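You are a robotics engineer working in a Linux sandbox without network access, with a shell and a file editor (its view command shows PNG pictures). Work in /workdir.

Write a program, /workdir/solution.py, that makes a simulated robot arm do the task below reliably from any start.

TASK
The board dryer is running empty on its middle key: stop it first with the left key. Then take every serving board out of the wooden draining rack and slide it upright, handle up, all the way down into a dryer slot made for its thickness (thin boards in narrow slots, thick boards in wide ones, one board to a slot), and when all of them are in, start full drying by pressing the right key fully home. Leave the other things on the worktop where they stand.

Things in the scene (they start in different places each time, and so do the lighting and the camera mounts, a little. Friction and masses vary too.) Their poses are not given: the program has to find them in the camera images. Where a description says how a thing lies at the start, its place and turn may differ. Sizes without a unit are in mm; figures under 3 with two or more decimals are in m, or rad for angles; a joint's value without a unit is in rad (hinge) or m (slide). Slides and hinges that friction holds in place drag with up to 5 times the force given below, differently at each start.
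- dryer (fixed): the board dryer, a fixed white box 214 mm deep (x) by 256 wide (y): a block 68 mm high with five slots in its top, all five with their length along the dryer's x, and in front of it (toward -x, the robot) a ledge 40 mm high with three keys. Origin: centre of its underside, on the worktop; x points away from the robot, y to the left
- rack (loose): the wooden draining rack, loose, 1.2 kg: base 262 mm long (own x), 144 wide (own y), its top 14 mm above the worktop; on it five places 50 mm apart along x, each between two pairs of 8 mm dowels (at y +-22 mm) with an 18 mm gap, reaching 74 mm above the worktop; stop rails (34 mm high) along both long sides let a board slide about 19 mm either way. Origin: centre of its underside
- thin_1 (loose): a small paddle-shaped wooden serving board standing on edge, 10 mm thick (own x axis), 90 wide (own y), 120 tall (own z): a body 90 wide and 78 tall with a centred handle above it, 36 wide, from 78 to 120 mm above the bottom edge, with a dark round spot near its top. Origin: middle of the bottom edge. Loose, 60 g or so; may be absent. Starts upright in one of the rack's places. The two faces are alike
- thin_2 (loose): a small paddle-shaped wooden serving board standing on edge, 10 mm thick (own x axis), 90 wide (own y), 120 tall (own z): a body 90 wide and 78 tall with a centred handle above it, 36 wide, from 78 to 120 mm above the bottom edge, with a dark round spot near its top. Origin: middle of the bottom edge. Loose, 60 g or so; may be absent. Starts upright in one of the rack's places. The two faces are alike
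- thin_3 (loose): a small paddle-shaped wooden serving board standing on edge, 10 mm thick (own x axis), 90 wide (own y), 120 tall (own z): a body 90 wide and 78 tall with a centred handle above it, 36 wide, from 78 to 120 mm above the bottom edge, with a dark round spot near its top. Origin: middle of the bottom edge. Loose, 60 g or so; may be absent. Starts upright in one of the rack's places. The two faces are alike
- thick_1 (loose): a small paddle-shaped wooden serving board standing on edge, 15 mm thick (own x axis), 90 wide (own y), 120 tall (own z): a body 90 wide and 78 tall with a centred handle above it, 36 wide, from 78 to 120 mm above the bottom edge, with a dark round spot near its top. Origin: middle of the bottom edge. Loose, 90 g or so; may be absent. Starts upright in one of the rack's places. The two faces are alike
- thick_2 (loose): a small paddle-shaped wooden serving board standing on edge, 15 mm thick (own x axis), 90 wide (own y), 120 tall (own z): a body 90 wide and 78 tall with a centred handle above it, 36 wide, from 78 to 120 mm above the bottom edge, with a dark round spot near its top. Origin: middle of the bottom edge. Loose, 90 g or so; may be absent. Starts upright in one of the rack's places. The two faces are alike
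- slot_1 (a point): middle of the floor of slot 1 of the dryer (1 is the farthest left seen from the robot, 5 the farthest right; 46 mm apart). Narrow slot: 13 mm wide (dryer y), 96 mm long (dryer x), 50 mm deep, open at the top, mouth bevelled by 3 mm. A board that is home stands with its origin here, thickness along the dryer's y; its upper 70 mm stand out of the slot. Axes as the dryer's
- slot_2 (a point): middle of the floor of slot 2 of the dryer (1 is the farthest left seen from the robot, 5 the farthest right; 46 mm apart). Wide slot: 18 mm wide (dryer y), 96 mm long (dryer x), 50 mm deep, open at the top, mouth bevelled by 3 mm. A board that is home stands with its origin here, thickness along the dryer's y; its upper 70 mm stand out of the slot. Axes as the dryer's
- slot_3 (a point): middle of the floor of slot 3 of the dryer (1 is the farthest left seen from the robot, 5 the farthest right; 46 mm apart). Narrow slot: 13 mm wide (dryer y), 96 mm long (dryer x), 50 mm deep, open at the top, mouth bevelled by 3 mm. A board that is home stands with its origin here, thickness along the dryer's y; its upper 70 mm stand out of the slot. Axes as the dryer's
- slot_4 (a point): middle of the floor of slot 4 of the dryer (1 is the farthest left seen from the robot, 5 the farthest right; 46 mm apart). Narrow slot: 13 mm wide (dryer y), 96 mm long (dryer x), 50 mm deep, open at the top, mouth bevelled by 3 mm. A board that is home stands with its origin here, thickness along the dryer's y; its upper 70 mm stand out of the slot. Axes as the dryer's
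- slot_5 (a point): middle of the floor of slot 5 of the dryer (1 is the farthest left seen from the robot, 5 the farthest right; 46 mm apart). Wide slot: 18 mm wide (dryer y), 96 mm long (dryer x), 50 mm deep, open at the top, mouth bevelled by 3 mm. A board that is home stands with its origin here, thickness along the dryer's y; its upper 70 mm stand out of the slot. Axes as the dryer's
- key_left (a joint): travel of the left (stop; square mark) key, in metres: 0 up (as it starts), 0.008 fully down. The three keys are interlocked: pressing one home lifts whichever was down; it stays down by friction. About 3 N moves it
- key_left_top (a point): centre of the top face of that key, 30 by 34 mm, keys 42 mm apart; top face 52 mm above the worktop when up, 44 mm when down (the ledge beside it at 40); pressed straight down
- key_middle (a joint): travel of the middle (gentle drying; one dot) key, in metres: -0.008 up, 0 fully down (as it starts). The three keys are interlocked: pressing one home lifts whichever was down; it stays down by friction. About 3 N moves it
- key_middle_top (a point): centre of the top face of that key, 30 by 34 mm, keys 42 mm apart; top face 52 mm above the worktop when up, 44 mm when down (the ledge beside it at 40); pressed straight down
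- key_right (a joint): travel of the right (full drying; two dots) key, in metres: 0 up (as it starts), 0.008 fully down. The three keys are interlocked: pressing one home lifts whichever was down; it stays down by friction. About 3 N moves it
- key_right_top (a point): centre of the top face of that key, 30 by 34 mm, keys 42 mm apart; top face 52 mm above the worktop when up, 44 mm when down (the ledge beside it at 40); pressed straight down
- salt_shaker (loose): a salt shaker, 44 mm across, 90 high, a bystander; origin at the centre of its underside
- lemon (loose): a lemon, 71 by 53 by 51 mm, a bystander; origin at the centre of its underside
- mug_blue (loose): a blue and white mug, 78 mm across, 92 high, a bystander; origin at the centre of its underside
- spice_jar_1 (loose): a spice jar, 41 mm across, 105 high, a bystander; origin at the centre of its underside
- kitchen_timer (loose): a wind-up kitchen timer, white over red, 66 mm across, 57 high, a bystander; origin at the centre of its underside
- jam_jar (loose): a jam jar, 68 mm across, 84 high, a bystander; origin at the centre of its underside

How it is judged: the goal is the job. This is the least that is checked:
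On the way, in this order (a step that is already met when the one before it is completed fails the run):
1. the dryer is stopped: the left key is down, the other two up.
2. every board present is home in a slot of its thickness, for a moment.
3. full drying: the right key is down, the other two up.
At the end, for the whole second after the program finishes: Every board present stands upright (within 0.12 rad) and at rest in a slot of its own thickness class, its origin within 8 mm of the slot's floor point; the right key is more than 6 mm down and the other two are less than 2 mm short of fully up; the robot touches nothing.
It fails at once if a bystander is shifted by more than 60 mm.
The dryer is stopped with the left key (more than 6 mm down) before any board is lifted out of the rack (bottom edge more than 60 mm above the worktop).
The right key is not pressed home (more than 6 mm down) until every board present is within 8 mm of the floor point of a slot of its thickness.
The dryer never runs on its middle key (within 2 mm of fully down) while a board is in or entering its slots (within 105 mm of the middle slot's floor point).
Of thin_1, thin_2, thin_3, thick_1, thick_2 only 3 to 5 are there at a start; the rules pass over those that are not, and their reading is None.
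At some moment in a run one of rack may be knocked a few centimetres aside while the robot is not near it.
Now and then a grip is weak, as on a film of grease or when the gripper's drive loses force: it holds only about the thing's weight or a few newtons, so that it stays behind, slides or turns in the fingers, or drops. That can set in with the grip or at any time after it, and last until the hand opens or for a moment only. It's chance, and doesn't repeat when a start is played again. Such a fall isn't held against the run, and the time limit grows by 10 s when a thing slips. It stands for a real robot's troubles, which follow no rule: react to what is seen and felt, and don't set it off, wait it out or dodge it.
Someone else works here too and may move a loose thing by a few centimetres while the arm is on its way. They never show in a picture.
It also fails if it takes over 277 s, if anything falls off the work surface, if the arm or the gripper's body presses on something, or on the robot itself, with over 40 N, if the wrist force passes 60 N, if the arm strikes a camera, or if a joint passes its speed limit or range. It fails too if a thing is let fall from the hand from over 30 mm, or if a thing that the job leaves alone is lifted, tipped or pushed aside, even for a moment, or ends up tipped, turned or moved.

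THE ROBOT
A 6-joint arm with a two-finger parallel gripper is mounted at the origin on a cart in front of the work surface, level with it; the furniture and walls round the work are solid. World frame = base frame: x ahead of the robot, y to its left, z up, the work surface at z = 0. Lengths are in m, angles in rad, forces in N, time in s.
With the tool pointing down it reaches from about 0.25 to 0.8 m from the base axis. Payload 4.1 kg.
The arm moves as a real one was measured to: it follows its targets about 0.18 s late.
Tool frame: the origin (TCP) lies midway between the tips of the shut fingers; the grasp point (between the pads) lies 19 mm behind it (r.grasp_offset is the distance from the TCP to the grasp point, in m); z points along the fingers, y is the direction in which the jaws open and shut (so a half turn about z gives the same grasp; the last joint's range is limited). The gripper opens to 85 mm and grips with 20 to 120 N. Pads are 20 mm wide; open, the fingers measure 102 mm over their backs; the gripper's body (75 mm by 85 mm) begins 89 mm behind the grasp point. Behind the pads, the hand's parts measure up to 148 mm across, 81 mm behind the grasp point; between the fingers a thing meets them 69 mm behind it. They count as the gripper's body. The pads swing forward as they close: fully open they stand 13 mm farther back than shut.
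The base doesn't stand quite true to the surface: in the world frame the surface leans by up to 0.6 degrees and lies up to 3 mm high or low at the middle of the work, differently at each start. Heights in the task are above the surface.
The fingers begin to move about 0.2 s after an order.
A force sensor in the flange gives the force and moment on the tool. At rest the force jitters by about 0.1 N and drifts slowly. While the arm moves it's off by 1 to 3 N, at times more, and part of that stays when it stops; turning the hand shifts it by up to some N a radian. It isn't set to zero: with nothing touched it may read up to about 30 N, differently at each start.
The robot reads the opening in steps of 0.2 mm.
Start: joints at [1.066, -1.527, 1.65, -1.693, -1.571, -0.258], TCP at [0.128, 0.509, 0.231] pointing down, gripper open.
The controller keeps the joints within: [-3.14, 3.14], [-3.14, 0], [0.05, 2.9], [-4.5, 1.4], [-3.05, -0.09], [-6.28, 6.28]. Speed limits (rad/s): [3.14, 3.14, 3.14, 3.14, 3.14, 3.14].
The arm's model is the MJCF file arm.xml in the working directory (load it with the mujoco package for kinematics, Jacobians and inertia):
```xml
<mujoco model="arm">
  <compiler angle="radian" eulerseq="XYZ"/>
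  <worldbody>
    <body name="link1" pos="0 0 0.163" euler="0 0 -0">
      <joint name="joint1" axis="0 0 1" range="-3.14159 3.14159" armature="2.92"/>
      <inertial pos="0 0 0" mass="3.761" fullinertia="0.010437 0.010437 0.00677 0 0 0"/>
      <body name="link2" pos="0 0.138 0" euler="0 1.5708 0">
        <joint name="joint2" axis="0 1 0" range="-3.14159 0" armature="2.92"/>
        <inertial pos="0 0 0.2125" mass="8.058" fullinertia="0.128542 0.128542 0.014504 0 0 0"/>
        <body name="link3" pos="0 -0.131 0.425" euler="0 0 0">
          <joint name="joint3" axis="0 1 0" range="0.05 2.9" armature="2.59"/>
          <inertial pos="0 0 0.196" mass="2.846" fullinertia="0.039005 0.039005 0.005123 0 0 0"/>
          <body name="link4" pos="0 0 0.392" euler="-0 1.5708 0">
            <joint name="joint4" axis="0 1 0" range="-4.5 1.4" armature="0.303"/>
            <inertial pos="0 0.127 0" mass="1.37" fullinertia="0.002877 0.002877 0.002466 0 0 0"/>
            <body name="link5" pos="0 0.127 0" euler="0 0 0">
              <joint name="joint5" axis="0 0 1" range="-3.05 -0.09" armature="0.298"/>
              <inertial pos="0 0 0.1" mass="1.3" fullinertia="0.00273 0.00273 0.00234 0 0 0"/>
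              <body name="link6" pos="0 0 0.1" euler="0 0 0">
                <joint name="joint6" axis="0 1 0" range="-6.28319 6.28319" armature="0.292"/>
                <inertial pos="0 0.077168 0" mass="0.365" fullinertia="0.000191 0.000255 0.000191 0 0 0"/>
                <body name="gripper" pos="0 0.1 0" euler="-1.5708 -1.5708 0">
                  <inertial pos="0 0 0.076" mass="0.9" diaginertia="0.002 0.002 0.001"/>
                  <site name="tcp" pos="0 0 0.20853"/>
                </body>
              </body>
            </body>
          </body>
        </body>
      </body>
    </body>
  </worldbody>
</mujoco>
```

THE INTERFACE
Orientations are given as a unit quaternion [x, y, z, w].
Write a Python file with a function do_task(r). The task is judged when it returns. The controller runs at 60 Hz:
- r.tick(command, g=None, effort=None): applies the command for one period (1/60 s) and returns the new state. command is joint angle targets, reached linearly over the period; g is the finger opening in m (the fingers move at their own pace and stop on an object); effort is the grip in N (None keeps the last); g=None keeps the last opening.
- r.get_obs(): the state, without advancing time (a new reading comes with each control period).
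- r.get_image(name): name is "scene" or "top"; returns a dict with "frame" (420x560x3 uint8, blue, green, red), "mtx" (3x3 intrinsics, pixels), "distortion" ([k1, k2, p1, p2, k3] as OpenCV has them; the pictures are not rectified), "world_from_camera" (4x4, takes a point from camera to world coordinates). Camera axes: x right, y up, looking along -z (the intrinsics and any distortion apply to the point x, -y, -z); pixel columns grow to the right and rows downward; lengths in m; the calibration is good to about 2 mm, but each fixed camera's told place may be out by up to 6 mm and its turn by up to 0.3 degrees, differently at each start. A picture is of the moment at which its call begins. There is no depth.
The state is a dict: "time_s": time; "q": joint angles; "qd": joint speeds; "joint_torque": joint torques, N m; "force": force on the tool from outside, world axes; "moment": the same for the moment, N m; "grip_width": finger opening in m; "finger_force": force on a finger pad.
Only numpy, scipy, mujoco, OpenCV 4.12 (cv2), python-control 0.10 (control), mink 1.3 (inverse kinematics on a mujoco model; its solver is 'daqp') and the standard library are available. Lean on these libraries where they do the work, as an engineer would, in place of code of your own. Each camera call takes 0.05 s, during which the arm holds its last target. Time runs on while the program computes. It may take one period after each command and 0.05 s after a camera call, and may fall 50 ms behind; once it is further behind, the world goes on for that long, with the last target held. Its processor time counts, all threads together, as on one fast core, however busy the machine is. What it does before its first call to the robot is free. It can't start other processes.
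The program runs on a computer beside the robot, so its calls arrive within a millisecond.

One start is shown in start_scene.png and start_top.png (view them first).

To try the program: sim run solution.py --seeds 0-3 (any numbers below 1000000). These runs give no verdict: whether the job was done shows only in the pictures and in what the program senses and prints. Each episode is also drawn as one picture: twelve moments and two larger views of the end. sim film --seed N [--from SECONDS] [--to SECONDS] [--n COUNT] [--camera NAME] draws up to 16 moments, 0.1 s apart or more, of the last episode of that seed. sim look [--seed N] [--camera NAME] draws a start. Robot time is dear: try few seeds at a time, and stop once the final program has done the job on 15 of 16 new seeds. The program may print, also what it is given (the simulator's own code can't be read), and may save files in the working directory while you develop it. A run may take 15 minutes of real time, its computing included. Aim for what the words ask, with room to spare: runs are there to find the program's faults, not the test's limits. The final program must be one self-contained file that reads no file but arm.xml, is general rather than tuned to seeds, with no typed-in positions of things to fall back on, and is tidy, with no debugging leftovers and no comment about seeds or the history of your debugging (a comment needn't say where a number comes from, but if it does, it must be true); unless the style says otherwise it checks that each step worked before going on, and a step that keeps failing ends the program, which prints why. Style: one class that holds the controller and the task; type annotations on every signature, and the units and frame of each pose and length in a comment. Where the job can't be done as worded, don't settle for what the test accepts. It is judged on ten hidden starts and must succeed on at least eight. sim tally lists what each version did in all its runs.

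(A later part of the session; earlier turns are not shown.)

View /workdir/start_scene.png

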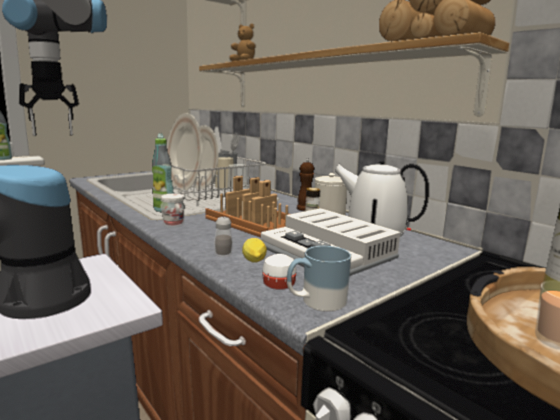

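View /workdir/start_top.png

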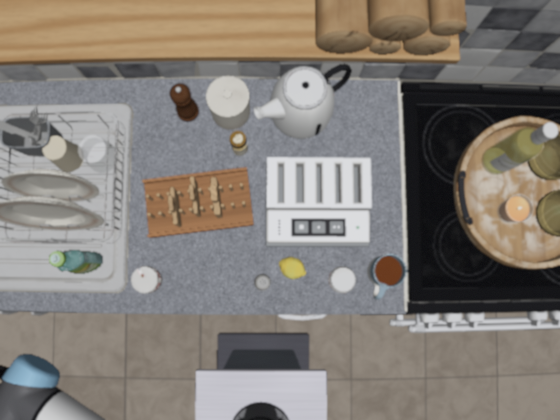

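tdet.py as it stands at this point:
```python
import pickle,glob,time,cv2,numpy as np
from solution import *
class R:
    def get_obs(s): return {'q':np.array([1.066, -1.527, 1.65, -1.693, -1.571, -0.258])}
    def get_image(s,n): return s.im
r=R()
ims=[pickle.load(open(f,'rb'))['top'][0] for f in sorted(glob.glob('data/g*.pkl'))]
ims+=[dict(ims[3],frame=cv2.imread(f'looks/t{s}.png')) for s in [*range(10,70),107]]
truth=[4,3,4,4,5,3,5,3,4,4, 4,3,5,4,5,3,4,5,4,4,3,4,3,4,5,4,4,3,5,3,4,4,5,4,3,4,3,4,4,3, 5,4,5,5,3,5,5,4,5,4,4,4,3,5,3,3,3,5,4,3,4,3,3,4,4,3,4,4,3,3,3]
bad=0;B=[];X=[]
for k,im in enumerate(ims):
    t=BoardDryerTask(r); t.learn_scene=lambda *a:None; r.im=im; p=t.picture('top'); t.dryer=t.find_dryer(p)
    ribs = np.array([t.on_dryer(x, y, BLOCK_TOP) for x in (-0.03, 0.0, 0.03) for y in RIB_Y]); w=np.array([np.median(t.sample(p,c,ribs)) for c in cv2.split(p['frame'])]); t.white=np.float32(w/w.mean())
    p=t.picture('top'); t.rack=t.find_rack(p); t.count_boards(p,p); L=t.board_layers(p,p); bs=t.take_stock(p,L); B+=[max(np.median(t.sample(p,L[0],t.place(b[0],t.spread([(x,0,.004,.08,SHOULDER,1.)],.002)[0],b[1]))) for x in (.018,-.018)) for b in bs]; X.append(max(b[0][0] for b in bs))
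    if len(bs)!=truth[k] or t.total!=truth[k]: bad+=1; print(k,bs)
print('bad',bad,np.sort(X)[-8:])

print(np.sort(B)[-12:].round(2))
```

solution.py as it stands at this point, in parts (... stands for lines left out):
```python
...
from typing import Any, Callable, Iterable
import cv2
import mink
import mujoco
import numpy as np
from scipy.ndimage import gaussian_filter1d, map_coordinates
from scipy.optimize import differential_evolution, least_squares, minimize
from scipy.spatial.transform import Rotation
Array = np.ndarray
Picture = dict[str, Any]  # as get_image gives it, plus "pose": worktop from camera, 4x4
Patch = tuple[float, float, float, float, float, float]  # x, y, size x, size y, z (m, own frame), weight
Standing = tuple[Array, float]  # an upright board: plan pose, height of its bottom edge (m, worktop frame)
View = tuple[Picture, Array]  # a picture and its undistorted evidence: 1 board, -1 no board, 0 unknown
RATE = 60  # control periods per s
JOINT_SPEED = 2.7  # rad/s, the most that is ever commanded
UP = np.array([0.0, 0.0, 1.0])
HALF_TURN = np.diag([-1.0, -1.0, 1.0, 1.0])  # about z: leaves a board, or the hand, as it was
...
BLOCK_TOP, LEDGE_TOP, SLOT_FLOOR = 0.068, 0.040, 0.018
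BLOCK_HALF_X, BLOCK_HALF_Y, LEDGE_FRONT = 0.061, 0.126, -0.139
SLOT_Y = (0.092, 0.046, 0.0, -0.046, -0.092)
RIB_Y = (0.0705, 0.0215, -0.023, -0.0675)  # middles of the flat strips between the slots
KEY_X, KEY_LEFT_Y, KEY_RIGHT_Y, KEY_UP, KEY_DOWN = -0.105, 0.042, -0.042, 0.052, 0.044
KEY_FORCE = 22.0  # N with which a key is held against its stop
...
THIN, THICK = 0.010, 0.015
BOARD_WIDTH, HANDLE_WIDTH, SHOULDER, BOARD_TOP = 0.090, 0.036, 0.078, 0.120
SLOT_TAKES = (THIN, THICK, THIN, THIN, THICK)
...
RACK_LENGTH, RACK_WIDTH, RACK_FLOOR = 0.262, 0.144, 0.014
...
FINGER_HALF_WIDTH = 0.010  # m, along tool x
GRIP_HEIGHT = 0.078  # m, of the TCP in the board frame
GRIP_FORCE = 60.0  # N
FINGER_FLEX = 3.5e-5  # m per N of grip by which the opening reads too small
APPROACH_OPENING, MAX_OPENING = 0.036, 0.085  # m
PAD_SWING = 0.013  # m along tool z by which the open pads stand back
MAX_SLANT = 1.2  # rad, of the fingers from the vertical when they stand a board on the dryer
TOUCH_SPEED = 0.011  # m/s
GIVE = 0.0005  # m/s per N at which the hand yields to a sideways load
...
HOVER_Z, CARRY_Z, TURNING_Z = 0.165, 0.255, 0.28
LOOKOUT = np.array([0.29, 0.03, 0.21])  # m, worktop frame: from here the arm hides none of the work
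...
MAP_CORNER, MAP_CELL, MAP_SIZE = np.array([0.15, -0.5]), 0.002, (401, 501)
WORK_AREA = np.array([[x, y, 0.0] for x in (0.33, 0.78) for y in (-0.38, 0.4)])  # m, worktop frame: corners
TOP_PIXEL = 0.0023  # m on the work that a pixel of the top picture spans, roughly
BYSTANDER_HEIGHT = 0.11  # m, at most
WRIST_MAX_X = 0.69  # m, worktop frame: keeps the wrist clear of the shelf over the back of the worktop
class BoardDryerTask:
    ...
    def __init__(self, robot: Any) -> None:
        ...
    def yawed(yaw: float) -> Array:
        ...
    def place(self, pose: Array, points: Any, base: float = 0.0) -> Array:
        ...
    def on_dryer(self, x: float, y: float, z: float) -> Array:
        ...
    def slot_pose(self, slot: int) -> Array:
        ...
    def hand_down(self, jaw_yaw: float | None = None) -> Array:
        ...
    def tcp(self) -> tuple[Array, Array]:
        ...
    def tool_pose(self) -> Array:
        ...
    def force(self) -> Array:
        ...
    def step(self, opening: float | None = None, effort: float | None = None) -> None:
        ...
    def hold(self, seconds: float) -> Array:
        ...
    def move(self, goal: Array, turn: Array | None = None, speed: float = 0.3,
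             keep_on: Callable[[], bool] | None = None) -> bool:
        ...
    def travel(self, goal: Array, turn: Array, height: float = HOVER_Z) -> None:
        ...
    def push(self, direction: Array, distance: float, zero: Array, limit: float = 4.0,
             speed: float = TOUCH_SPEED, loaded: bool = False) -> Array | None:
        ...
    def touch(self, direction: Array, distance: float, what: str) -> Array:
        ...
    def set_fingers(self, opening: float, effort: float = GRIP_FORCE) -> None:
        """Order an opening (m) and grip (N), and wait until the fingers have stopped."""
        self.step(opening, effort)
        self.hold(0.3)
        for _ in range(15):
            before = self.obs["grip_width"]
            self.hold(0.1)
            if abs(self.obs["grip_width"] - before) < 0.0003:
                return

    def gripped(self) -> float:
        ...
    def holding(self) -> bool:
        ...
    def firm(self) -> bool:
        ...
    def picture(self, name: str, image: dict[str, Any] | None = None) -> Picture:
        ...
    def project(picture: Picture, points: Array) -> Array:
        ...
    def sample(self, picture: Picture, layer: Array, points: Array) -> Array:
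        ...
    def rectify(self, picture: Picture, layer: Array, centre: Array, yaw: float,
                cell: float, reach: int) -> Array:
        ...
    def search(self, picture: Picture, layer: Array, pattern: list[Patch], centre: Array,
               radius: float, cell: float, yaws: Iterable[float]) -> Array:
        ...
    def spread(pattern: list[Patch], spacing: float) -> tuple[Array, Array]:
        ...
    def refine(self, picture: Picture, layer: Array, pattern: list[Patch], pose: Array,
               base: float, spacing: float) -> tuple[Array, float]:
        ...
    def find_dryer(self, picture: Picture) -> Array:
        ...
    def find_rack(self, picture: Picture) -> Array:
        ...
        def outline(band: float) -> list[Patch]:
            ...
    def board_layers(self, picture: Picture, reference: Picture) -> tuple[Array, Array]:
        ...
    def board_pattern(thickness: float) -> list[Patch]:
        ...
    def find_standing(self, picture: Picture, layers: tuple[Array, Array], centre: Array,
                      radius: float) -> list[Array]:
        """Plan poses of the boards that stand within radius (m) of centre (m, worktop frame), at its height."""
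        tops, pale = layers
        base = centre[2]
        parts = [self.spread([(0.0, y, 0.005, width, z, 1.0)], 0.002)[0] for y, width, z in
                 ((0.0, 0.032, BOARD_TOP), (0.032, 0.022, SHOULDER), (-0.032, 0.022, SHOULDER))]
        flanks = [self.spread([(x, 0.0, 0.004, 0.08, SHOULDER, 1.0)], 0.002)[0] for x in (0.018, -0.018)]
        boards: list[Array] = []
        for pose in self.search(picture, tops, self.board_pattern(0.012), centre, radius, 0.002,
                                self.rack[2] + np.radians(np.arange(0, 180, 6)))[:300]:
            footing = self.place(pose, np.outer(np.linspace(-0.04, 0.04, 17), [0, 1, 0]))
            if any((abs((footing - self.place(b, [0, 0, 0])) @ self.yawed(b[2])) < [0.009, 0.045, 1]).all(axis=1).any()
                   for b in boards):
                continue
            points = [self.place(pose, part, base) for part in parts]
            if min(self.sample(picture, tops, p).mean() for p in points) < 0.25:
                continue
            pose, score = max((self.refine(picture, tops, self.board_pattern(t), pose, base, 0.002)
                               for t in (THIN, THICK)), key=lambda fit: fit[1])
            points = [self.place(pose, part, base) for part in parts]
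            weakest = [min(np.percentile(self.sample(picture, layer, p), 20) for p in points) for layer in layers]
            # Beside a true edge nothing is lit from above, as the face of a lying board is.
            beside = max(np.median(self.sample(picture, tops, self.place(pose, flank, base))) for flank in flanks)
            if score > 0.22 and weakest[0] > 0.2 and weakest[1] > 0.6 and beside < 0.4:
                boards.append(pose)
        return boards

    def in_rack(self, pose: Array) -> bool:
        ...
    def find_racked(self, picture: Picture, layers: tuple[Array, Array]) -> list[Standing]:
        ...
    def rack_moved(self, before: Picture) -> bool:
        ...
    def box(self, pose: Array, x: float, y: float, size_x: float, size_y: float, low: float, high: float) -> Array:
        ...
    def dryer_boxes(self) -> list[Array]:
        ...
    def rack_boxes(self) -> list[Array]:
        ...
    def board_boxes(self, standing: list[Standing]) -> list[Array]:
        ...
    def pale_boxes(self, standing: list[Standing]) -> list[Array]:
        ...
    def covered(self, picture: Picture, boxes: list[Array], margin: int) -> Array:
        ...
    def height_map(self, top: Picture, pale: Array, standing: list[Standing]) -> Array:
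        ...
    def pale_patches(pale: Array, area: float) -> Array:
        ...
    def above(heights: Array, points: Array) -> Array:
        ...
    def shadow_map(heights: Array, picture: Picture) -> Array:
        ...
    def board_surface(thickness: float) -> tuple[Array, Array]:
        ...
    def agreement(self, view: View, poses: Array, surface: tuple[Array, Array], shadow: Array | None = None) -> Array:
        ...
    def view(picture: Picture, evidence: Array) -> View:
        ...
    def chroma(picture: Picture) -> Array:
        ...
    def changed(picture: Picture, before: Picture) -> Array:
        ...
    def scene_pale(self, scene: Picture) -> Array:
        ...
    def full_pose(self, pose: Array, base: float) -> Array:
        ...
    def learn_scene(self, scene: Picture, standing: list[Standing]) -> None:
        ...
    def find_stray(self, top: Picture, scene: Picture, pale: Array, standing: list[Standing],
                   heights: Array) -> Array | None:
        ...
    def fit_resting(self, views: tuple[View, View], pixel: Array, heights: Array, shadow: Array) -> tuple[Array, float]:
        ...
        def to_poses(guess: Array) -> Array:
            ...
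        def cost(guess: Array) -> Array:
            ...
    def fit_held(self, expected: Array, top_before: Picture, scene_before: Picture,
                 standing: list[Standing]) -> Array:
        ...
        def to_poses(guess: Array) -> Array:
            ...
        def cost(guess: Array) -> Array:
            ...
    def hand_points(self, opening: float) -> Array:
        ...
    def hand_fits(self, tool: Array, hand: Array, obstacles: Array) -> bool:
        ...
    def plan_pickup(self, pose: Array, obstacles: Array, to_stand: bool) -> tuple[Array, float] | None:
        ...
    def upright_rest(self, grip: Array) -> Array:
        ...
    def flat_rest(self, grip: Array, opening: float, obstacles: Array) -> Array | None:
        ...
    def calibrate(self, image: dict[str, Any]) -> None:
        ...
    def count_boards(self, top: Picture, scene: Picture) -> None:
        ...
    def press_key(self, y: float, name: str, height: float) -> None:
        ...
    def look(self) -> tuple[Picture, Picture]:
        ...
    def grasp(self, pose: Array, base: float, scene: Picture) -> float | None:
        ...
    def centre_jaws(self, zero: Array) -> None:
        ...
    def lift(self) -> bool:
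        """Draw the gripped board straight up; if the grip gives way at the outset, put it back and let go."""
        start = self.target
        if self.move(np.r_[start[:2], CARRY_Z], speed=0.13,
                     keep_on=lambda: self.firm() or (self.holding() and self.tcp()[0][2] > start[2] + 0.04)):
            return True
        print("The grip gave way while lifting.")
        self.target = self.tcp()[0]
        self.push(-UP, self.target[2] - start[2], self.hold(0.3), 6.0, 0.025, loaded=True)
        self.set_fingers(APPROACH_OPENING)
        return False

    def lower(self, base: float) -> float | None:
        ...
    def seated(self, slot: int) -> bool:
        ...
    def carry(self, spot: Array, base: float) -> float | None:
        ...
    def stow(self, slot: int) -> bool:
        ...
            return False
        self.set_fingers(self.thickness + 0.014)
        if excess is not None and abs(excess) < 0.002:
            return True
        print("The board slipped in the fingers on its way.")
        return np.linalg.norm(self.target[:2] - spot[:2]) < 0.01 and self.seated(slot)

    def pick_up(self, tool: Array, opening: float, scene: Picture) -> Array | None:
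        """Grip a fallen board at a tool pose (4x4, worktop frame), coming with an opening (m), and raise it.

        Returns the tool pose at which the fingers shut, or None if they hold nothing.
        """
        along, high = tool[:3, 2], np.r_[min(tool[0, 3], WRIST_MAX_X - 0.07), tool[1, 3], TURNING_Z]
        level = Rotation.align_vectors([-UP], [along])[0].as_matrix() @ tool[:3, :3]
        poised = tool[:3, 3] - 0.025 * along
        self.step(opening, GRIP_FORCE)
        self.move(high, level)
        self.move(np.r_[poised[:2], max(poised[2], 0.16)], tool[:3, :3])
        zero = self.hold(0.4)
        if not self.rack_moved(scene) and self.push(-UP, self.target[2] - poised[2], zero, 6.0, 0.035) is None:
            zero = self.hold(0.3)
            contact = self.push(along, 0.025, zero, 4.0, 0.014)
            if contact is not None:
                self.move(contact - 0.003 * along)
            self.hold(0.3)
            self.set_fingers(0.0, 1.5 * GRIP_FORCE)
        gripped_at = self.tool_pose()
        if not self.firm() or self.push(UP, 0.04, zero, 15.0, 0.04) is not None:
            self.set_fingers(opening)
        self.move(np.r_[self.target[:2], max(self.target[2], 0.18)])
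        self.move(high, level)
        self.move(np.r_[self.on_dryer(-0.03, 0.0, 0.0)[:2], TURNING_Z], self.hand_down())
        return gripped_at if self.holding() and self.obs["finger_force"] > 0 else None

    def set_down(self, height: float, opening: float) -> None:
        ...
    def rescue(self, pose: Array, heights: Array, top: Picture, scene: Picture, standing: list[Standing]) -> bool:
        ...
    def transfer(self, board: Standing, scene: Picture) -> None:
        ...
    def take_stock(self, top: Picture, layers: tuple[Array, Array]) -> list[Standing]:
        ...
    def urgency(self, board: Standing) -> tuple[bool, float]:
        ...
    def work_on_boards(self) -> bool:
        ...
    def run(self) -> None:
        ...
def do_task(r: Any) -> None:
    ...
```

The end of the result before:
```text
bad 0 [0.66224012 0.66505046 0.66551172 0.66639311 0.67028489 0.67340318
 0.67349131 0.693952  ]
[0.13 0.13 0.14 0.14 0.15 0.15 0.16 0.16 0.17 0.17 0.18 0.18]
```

```bash
cd /workdir && python - <<'E'
s=open('solution.py').read()
s=s.replace('''        boards: list[Array] = []
''','''        lit = tops * ~self.covered(picture, self.pale_boxes([]), 1)
        boards: list[Array] = []
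''').replace("np.median(self.sample(picture, tops, self.place(pose, flank, base)))","np.median(self.sample(picture, lit, self.place(pose, flank, base)))")
open('solution.py','w').write(s)
E
python tdet.py | head -1; cat solution.py hooks.py > dev.py; sim run dev.py --seeds 107
```

```text
bad 0 [0.66224012 0.66505046 0.66551172 0.66639311 0.67028489 0.67340318
seed 107: ran (156.15 s, 7.02 s of it while the program computed)
  peaks (forces smoothed over 0.04 s; joint_speed as a share of its limit): {'wrist_N': 38.91, 'joint_speed': 0.82}; upsets: ['rack knocked at 18.6 s']
  printed:
    34.2 press_key (0.0420 left 0.0800) -> None
    36.3 take_stock (D (A A)) -> (([527.4, 68.6, 341.2] 0.0140) ([480.1, 52.8, 349.3] 0.0140))
    36.3 find_stray (D D A (([527.4, 68.6, 341.2] 0.0140) ([480.1, 52.8, 349.3] 0.0140)) A) -> [581.7, 179.0, 7.4]z[-0.318, 0.948, -0.007]
    Laying a board where it can be stood up.
    61.4 take_stock (D (A A)) -> (([527.4, 68.6, 340.6] 0.0140) ([480.1, 52.8, 349.5] 0.0140))
    61.4 find_stray (D D A (([527.4, 68.6, 340.6] 0.0140) ([480.1, 52.8, 349.5] 0.0140)) A) -> [676.8, -167.4, 75.2]z[-0.999, -0.016, 0.028]
    Standing a board on the dryer.
    75.2 fit_held ([637.6, -239.6, 150.0]z[0.0, 0.0, 1.0] D D (([527.4, 68.6, 340.6] 0.0140) ([480.1, 52.8, 349.5] 0.0140))) -> [637.5, -242.3, 148.1]z[-0.004, 0.016, 1.0]
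    75.9 fit_held ([637.6, -239.6, 150.0]z[0.0, 0.0, 1.0] D D (([527.4, 68.6, 340.6] 0.0140) ([480.1, 52.8, 349.5] 0.0140))) -> [637.4, -239.5, 149.7]z[0.002, -0.007, 1.0]
    84.4 take_stock (D (A A)) -> (([527.4, 68.5, 340.6] 0.0140) ([480.1, 52.7, 348.8] 0.0140) ([638.6, -238.9, 1786.7] 0.0680))
    89.8 grasp ([638.6, -238.9, 1786.7] 0.0680 D) -> 0.0100
    90.6 lift () -> True
    95.7 lower (0.0180) -> 0.0071
    The board slipped in the fingers on its way.
    102.3 seated (3) -> True
    104.6 take_stock (D (A A)) -> (([527.3, 68.6, 342.5] 0.0140) ([480.1, 52.8, 348.6] 0.0140))
    110.4 grasp ([527.3, 68.6, 342.5] 0.0140 D) -> 0.0150
    111.7 lift () -> True
    118.1 lower (0.0180) -> 0.0070
    The board slipped in the fingers on its way.
    124.8 seated (4) -> True
    127.2 take_stock (D (A A)) -> (([480.1, 52.7, 348.8] 0.0140))
    133.0 grasp ([480.1, 52.7, 348.8] 0.0140 D) -> 0.0100
    134.3 lift () -> True
    141.1 lower (0.0180) -> -0.0000
    143.9 take_stock (D (A A)) -> ()
    143.9 find_stray (D D A () A) -> None
    153.8 press_key (-0.0420 right 0.1650) -> None
    Done: 3 boards are home and the right key is down.
    tag 6216_1740 dryer [621.6, -174.0, 239.2] shift ([2.3, 4.8, 0.0] [-3.6, 5.9, 7.0]) tilt [1.0, 3.9, 1000.0] [-0.1, -0.2, 0.2] {2, 3, 4}
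      WEAK t 91.04 z 255 ff [62, 6, 40, 66, 66, 66, 66, 66, 66, 66, 66, 66, 66, 66, 66] lost after []
      WEAK t 111.68 z 247 ff [50, 7, 67, 66, 66, 66, 66, 66, 66, 66, 66, 66, 66, 66, 66] lost after []
seed 107 drawn, picture: /workdir/pics/film_49_107.png
1 run
```

```bash
cd /workdir && python - <<'E'
import pickle,numpy as np
np.set_printoptions(suppress=True,linewidth=160,precision=1)
l=pickle.load(open('data/r6216_1740.pkl','rb'))['log']
f=l[:,7:10]-l[100,7:10]; n=np.linalg.norm(f,axis=1); i=n.argmax()
for r,ff in zip(l[i-120:i+120:6],f[i-120:i+120:6]): print(round(r[0],2),r[1:4]*1e3,r[4:7]*1e3,ff,round(r[13]*1e3,1),round(r[14]))
E
```

View /workdir/pics/film_49_107.png

```text
67.62 [ 566.5 -168.8   86.5] [ 565.1 -168.7   88.5] [-1.7 -0.8 -0.6] 52.0 0
67.72 [ 567.3 -168.8   85.4] [ 565.9 -168.8   87.4] [-2.1 -0.6 -1.1] 52.0 0
67.82 [ 568.2 -168.9   84.3] [ 566.7 -168.8   86.3] [-1.9 -1.1 -1.5] 52.0 0
67.92 [ 569.  -168.9   83.2] [ 567.5 -168.9   85.2] [-1.6 -0.7 -1.4] 52.0 0
68.02 [ 569.9 -168.9   82.1] [ 568.4 -168.9   84. ] [-2.  -0.4 -1. ] 52.0 0
68.12 [ 570.7 -169.    80.9] [ 569.2 -168.9   82.9] [-2.3 -1.1 -0.6] 52.0 0
68.22 [ 571.5 -169.    79.8] [ 570.1 -169.    81.8] [-1.6 -1.2 -0.7] 52.0 0
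68.32 [ 572.4 -169.1   78.7] [ 570.9 -169.    80.7] [-2.  -0.7 -0.6] 52.0 0
68.42 [ 573.2 -169.1   77.6] [ 571.8 -169.    79.6] [-1.3 -0.7 -1. ] 52.0 0
68.52 [ 574.1 -169.1   76.5] [ 572.6 -169.1   78.4] [-1.5 -1.3 -1. ] 52.0 0
68.62 [ 574.9 -169.2   75.3] [ 573.4 -169.1   77.3] [-2.1 -2.1 -1.1] 52.0 0
68.72 [ 575.8 -169.2   74.2] [ 574.3 -169.1   76.2] [-2.2 -1.6 -0.8] 52.0 0
68.82 [ 576.6 -169.2   73.1] [ 575.1 -169.2   75.1] [-2.3 -1.4 -0.7] 52.0 0
68.92 [ 577.4 -169.3   72. ] [ 576.  -169.2   74. ] [-2.5 -1.2 -1. ] 52.0 0
69.02 [ 577.7 -169.3   71.6] [ 576.8 -169.2   72.8] [-2.  -0.8 -0.9] 52.0 0
69.12 [ 577.7 -169.3   71.6] [ 577.3 -169.3   72.1] [-1.8 -1.4 -1.3] 52.0 0
69.22 [ 577.7 -169.3   71.6] [ 577.6 -169.3   71.8] [-2.1 -1.3 -1.2] 52.0 0
69.32 [ 577.7 -169.3   71.6] [ 577.7 -169.3   71.7] [-1.8 -1.4 -1.4] 52.0 0
69.42 [ 577.7 -169.3   71.6] [ 577.7 -169.3   71.6] [-1.9 -1.3 -1.2] 52.0 0
69.52 [ 577.7 -169.3   71.6] [ 577.7 -169.3   71.6] [-1.6 -1.2 -1.2] 43.6 0
69.62 [ 577.7 -169.3   71.6] [ 578.  -167.9   72. ] [-35.   18.5  31.7] 29.9 85
69.72 [ 577.7 -169.3   71.6] [ 578.  -167.7   72.2] [-26.   15.8  22. ] 29.5 91
69.82 [ 577.7 -169.3   73.6] [ 578.  -167.7   72.2] [-26.   15.9  21.7] 29.5 91
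69.92 [ 577.7 -169.3   77.6] [ 577.6 -167.6   72.5] [-16.6  13.6   6.4] 29.2 91
70.02 [ 577.7 -169.3   81.6] [ 577.3 -168.    74.4] [-0.6 -0.8 -2.2] 29.0 90
70.12 [ 577.7 -169.3   85.6] [ 577.7 -169.2   78.7] [-2.4 -0.6 -2.9] 29.0 90
70.22 [ 577.7 -169.3   89.6] [ 577.7 -169.3   82.5] [-2.8 -0.6 -2.6] 29.0 90
70.32 [ 577.7 -169.3   93.6] [ 577.7 -169.3   86.5] [-1.6 -1.  -3.5] 29.0 90
70.42 [ 577.7 -169.3   97.6] [ 577.7 -169.3   90.5] [-1.  -0.4 -2.1] 29.0 90
70.52 [ 577.7 -169.3  101.6] [ 577.7 -169.3   94.4] [-2.1 -1.5 -2.6] 29.0 90
70.62 [ 577.7 -169.3  105.6] [ 577.7 -169.3   98.4] [-1.5 -0.3 -2.6] 29.0 90
70.72 [ 577.7 -169.3  109.6] [ 577.7 -169.3  102.4] [-1.  -0.8 -2.2] 29.0 90
70.82 [ 577.7 -169.3  112.1] [ 577.7 -169.3  106.4] [-0.8 -0.6 -2.9] 29.0 90
70.92 [ 577.7 -169.3  121.9] [ 577.7 -169.3  110. ] [-0.9 -1.4 -2.9] 29.0 90
71.02 [ 577.7 -169.3  143.7] [ 577.6 -169.2  116.2] [-2.1 -1.4 -3.7] 29.0 90
71.12 [ 577.7 -169.3  166.7] [ 577.7 -169.4  130.6] [-2.4 -1.2 -2.9] 29.0 89
71.22 [ 577.7 -169.3  178.8] [ 578.1 -169.6  150.4] [-2.7 -1.1 -2.9] 29.0 89
71.32 [ 577.7 -169.3  180.1] [ 578.2 -169.7  167. ] [-2.8 -2.7 -0.9] 29.0 89
71.42 [ 577.7 -169.3  184.5] [ 577.9 -169.5  175.3] [-2.3 -0.7 -2.1] 29.0 90
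71.52 [ 577.7 -169.3  198.8] [ 577.6 -169.4  180.2] [-2.7 -0.2 -3.3] 29.0 89
```

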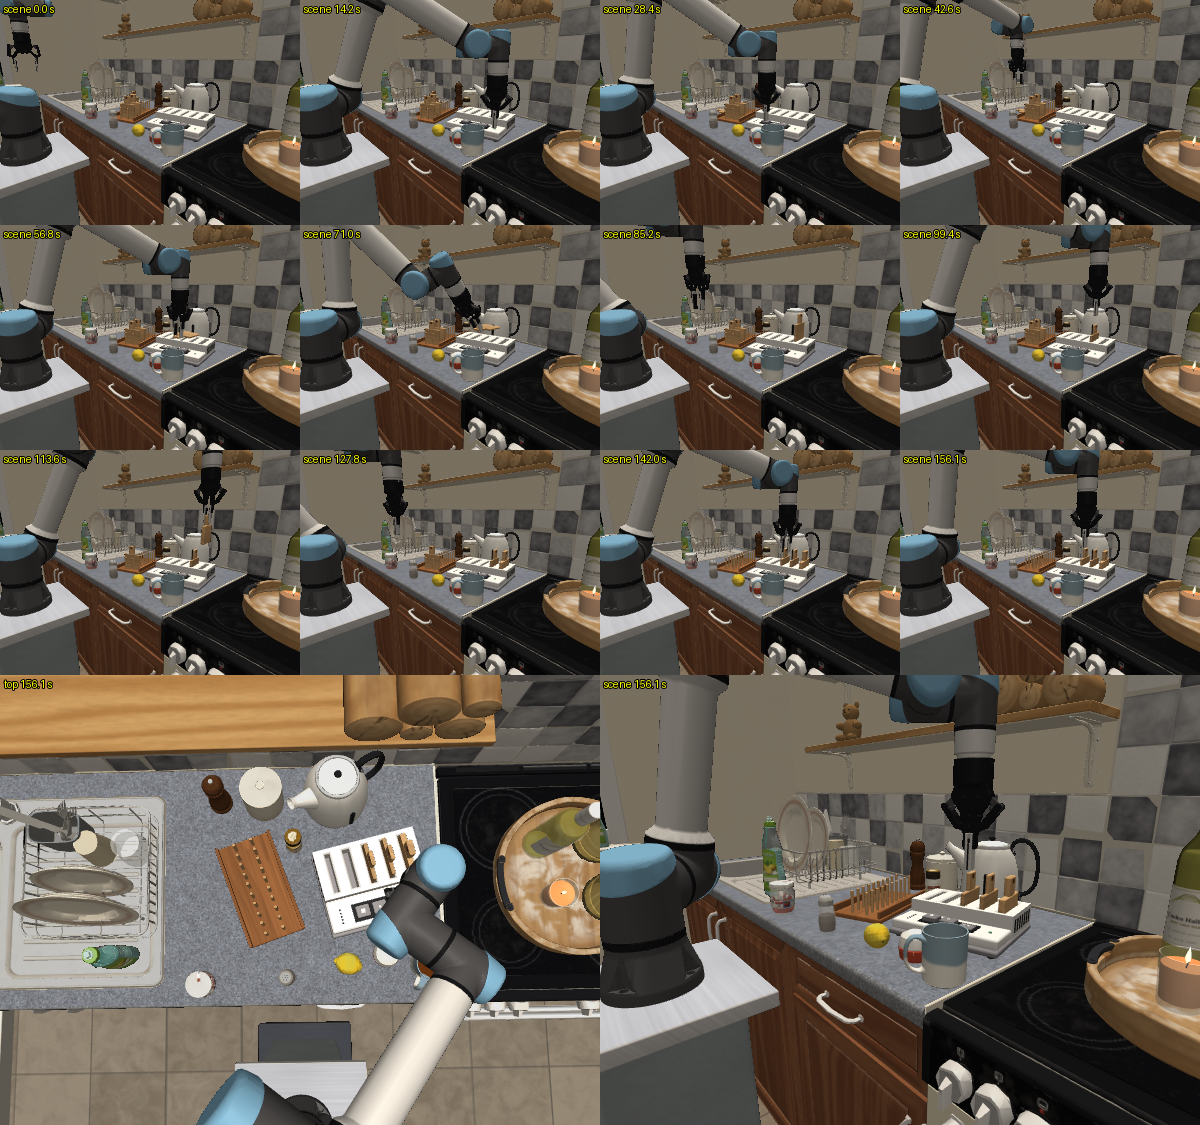

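```bash
cd /workdir && python - <<'E'
s=open('solution.py').read()
a='''            self.hold(0.3)
            self.set_fingers(0.0, 1.5 * GRIP_FORCE)
'''
assert s.count(a)==1
s=s.replace(a,'''            self.shut_gently(opening, self.hold(0.3))
''')
s=s.replace('''    def pick_up(''','''    def shut_gently(self, opening: float, zero: Array) -> None:
        """Shut the fingers slowly from an opening (m), yielding to loads beyond the reading zero (N), then grip."""
        for width in np.linspace(opening, max(opening - 0.028, 0.0), 2 * RATE):
            load = self.force() - zero
            self.target = self.target + GIVE * np.clip(load - np.clip(load, -4, 4), -10, 10) / RATE
            self.step(width)
        self.set_fingers(0.0, 1.5 * GRIP_FORCE)

    def pick_up(''')
open('solution.py','w').write(s)
E
awk 'length>120' solution.py; cat solution.py hooks.py > dev.py; sim run dev.py --seeds 107
```

```text
seed 107: ran (148.67 s, 7.04 s of it while the program computed)
  peaks (forces smoothed over 0.04 s; joint_speed as a share of its limit): {'wrist_N': 25.06, 'joint_speed': 0.82}; upsets: ['rack knocked at 18.6 s']
  printed:
    34.2 press_key (0.0420 left 0.0800) -> None
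    36.3 take_stock (D (A A)) -> (([527.4, 68.6, 341.8] 0.0140) ([480.1, 52.9, 348.1] 0.0140))
    36.3 find_stray (D D A (([527.4, 68.6, 341.8] 0.0140) ([480.1, 52.9, 348.1] 0.0140)) A) -> [582.7, 178.6, 7.7]z[-0.323, 0.946, -0.009]
    Laying a board where it can be stood up.
    63.2 take_stock (D (A A)) -> (([527.4, 68.6, 341.3] 0.0140) ([480.1, 52.7, 348.9] 0.0140))
    63.2 find_stray (D D A (([527.4, 68.6, 341.3] 0.0140) ([480.1, 52.7, 348.9] 0.0140)) A) -> [675.7, -169.2, 76.3]z[-1.0, 0.002, 0.011]
    Standing a board on the dryer.
    78.8 fit_held ([637.6, -239.6, 150.0]z[0.0, 0.0, 1.0] D D (([527.4, 68.6, 341.3] 0.0140) ([480.1, 52.7, 348.9] 0.0140))) -> [636.9, -241.9, 149.3]z[-0.003, 0.014, 1.0]
    79.5 fit_held ([637.6, -239.6, 150.0]z[0.0, 0.0, 1.0] D D (([527.4, 68.6, 341.3] 0.0140) ([480.1, 52.7, 348.9] 0.0140))) -> [636.9, -239.7, 149.8]z[-0.001, 0.002, 1.0]
    88.0 take_stock (D (A A)) -> (([527.3, 68.6, 341.2] 0.0140) ([480.2, 52.7, 349.2] 0.0140) ([637.3, -240.4, 1768.1] 0.0680))
    93.5 grasp ([637.3, -240.4, 1768.1] 0.0680 D) -> 0.0100
    94.3 lift () -> True
    99.7 lower (0.0180) -> 0.0001
    102.6 take_stock (D (A A)) -> (([527.4, 68.6, 340.4] 0.0140) ([480.2, 52.8, 348.2] 0.0140))
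    108.5 grasp ([527.4, 68.6, 340.4] 0.0140 D) -> 0.0150
    109.7 lift () -> True
    116.6 lower (0.0180) -> 0.0001
    119.6 take_stock (D (A A)) -> (([480.1, 52.9, 347.5] 0.0140))
    125.4 grasp ([480.1, 52.9, 347.5] 0.0140 D) -> 0.0100
    126.7 lift () -> True
    133.5 lower (0.0180) -> -0.0000
    136.3 take_stock (D (A A)) -> ()
    136.3 find_stray (D D A () A) -> None
    146.3 press_key (-0.0420 right 0.1650) -> None
    Done: 3 boards are home and the right key is down.
    tag 6216_1740 dryer [621.6, -174.0, 239.2] shift ([2.3, 4.9, 0.0] [-3.6, 5.9, 7.0]) tilt [1.0, 3.9, 1000.0] [-0.1, -0.2, 0.2] {2, 3, 4}
seed 107 drawn, picture: /workdir/pics/film_50_107.png
1 run
```

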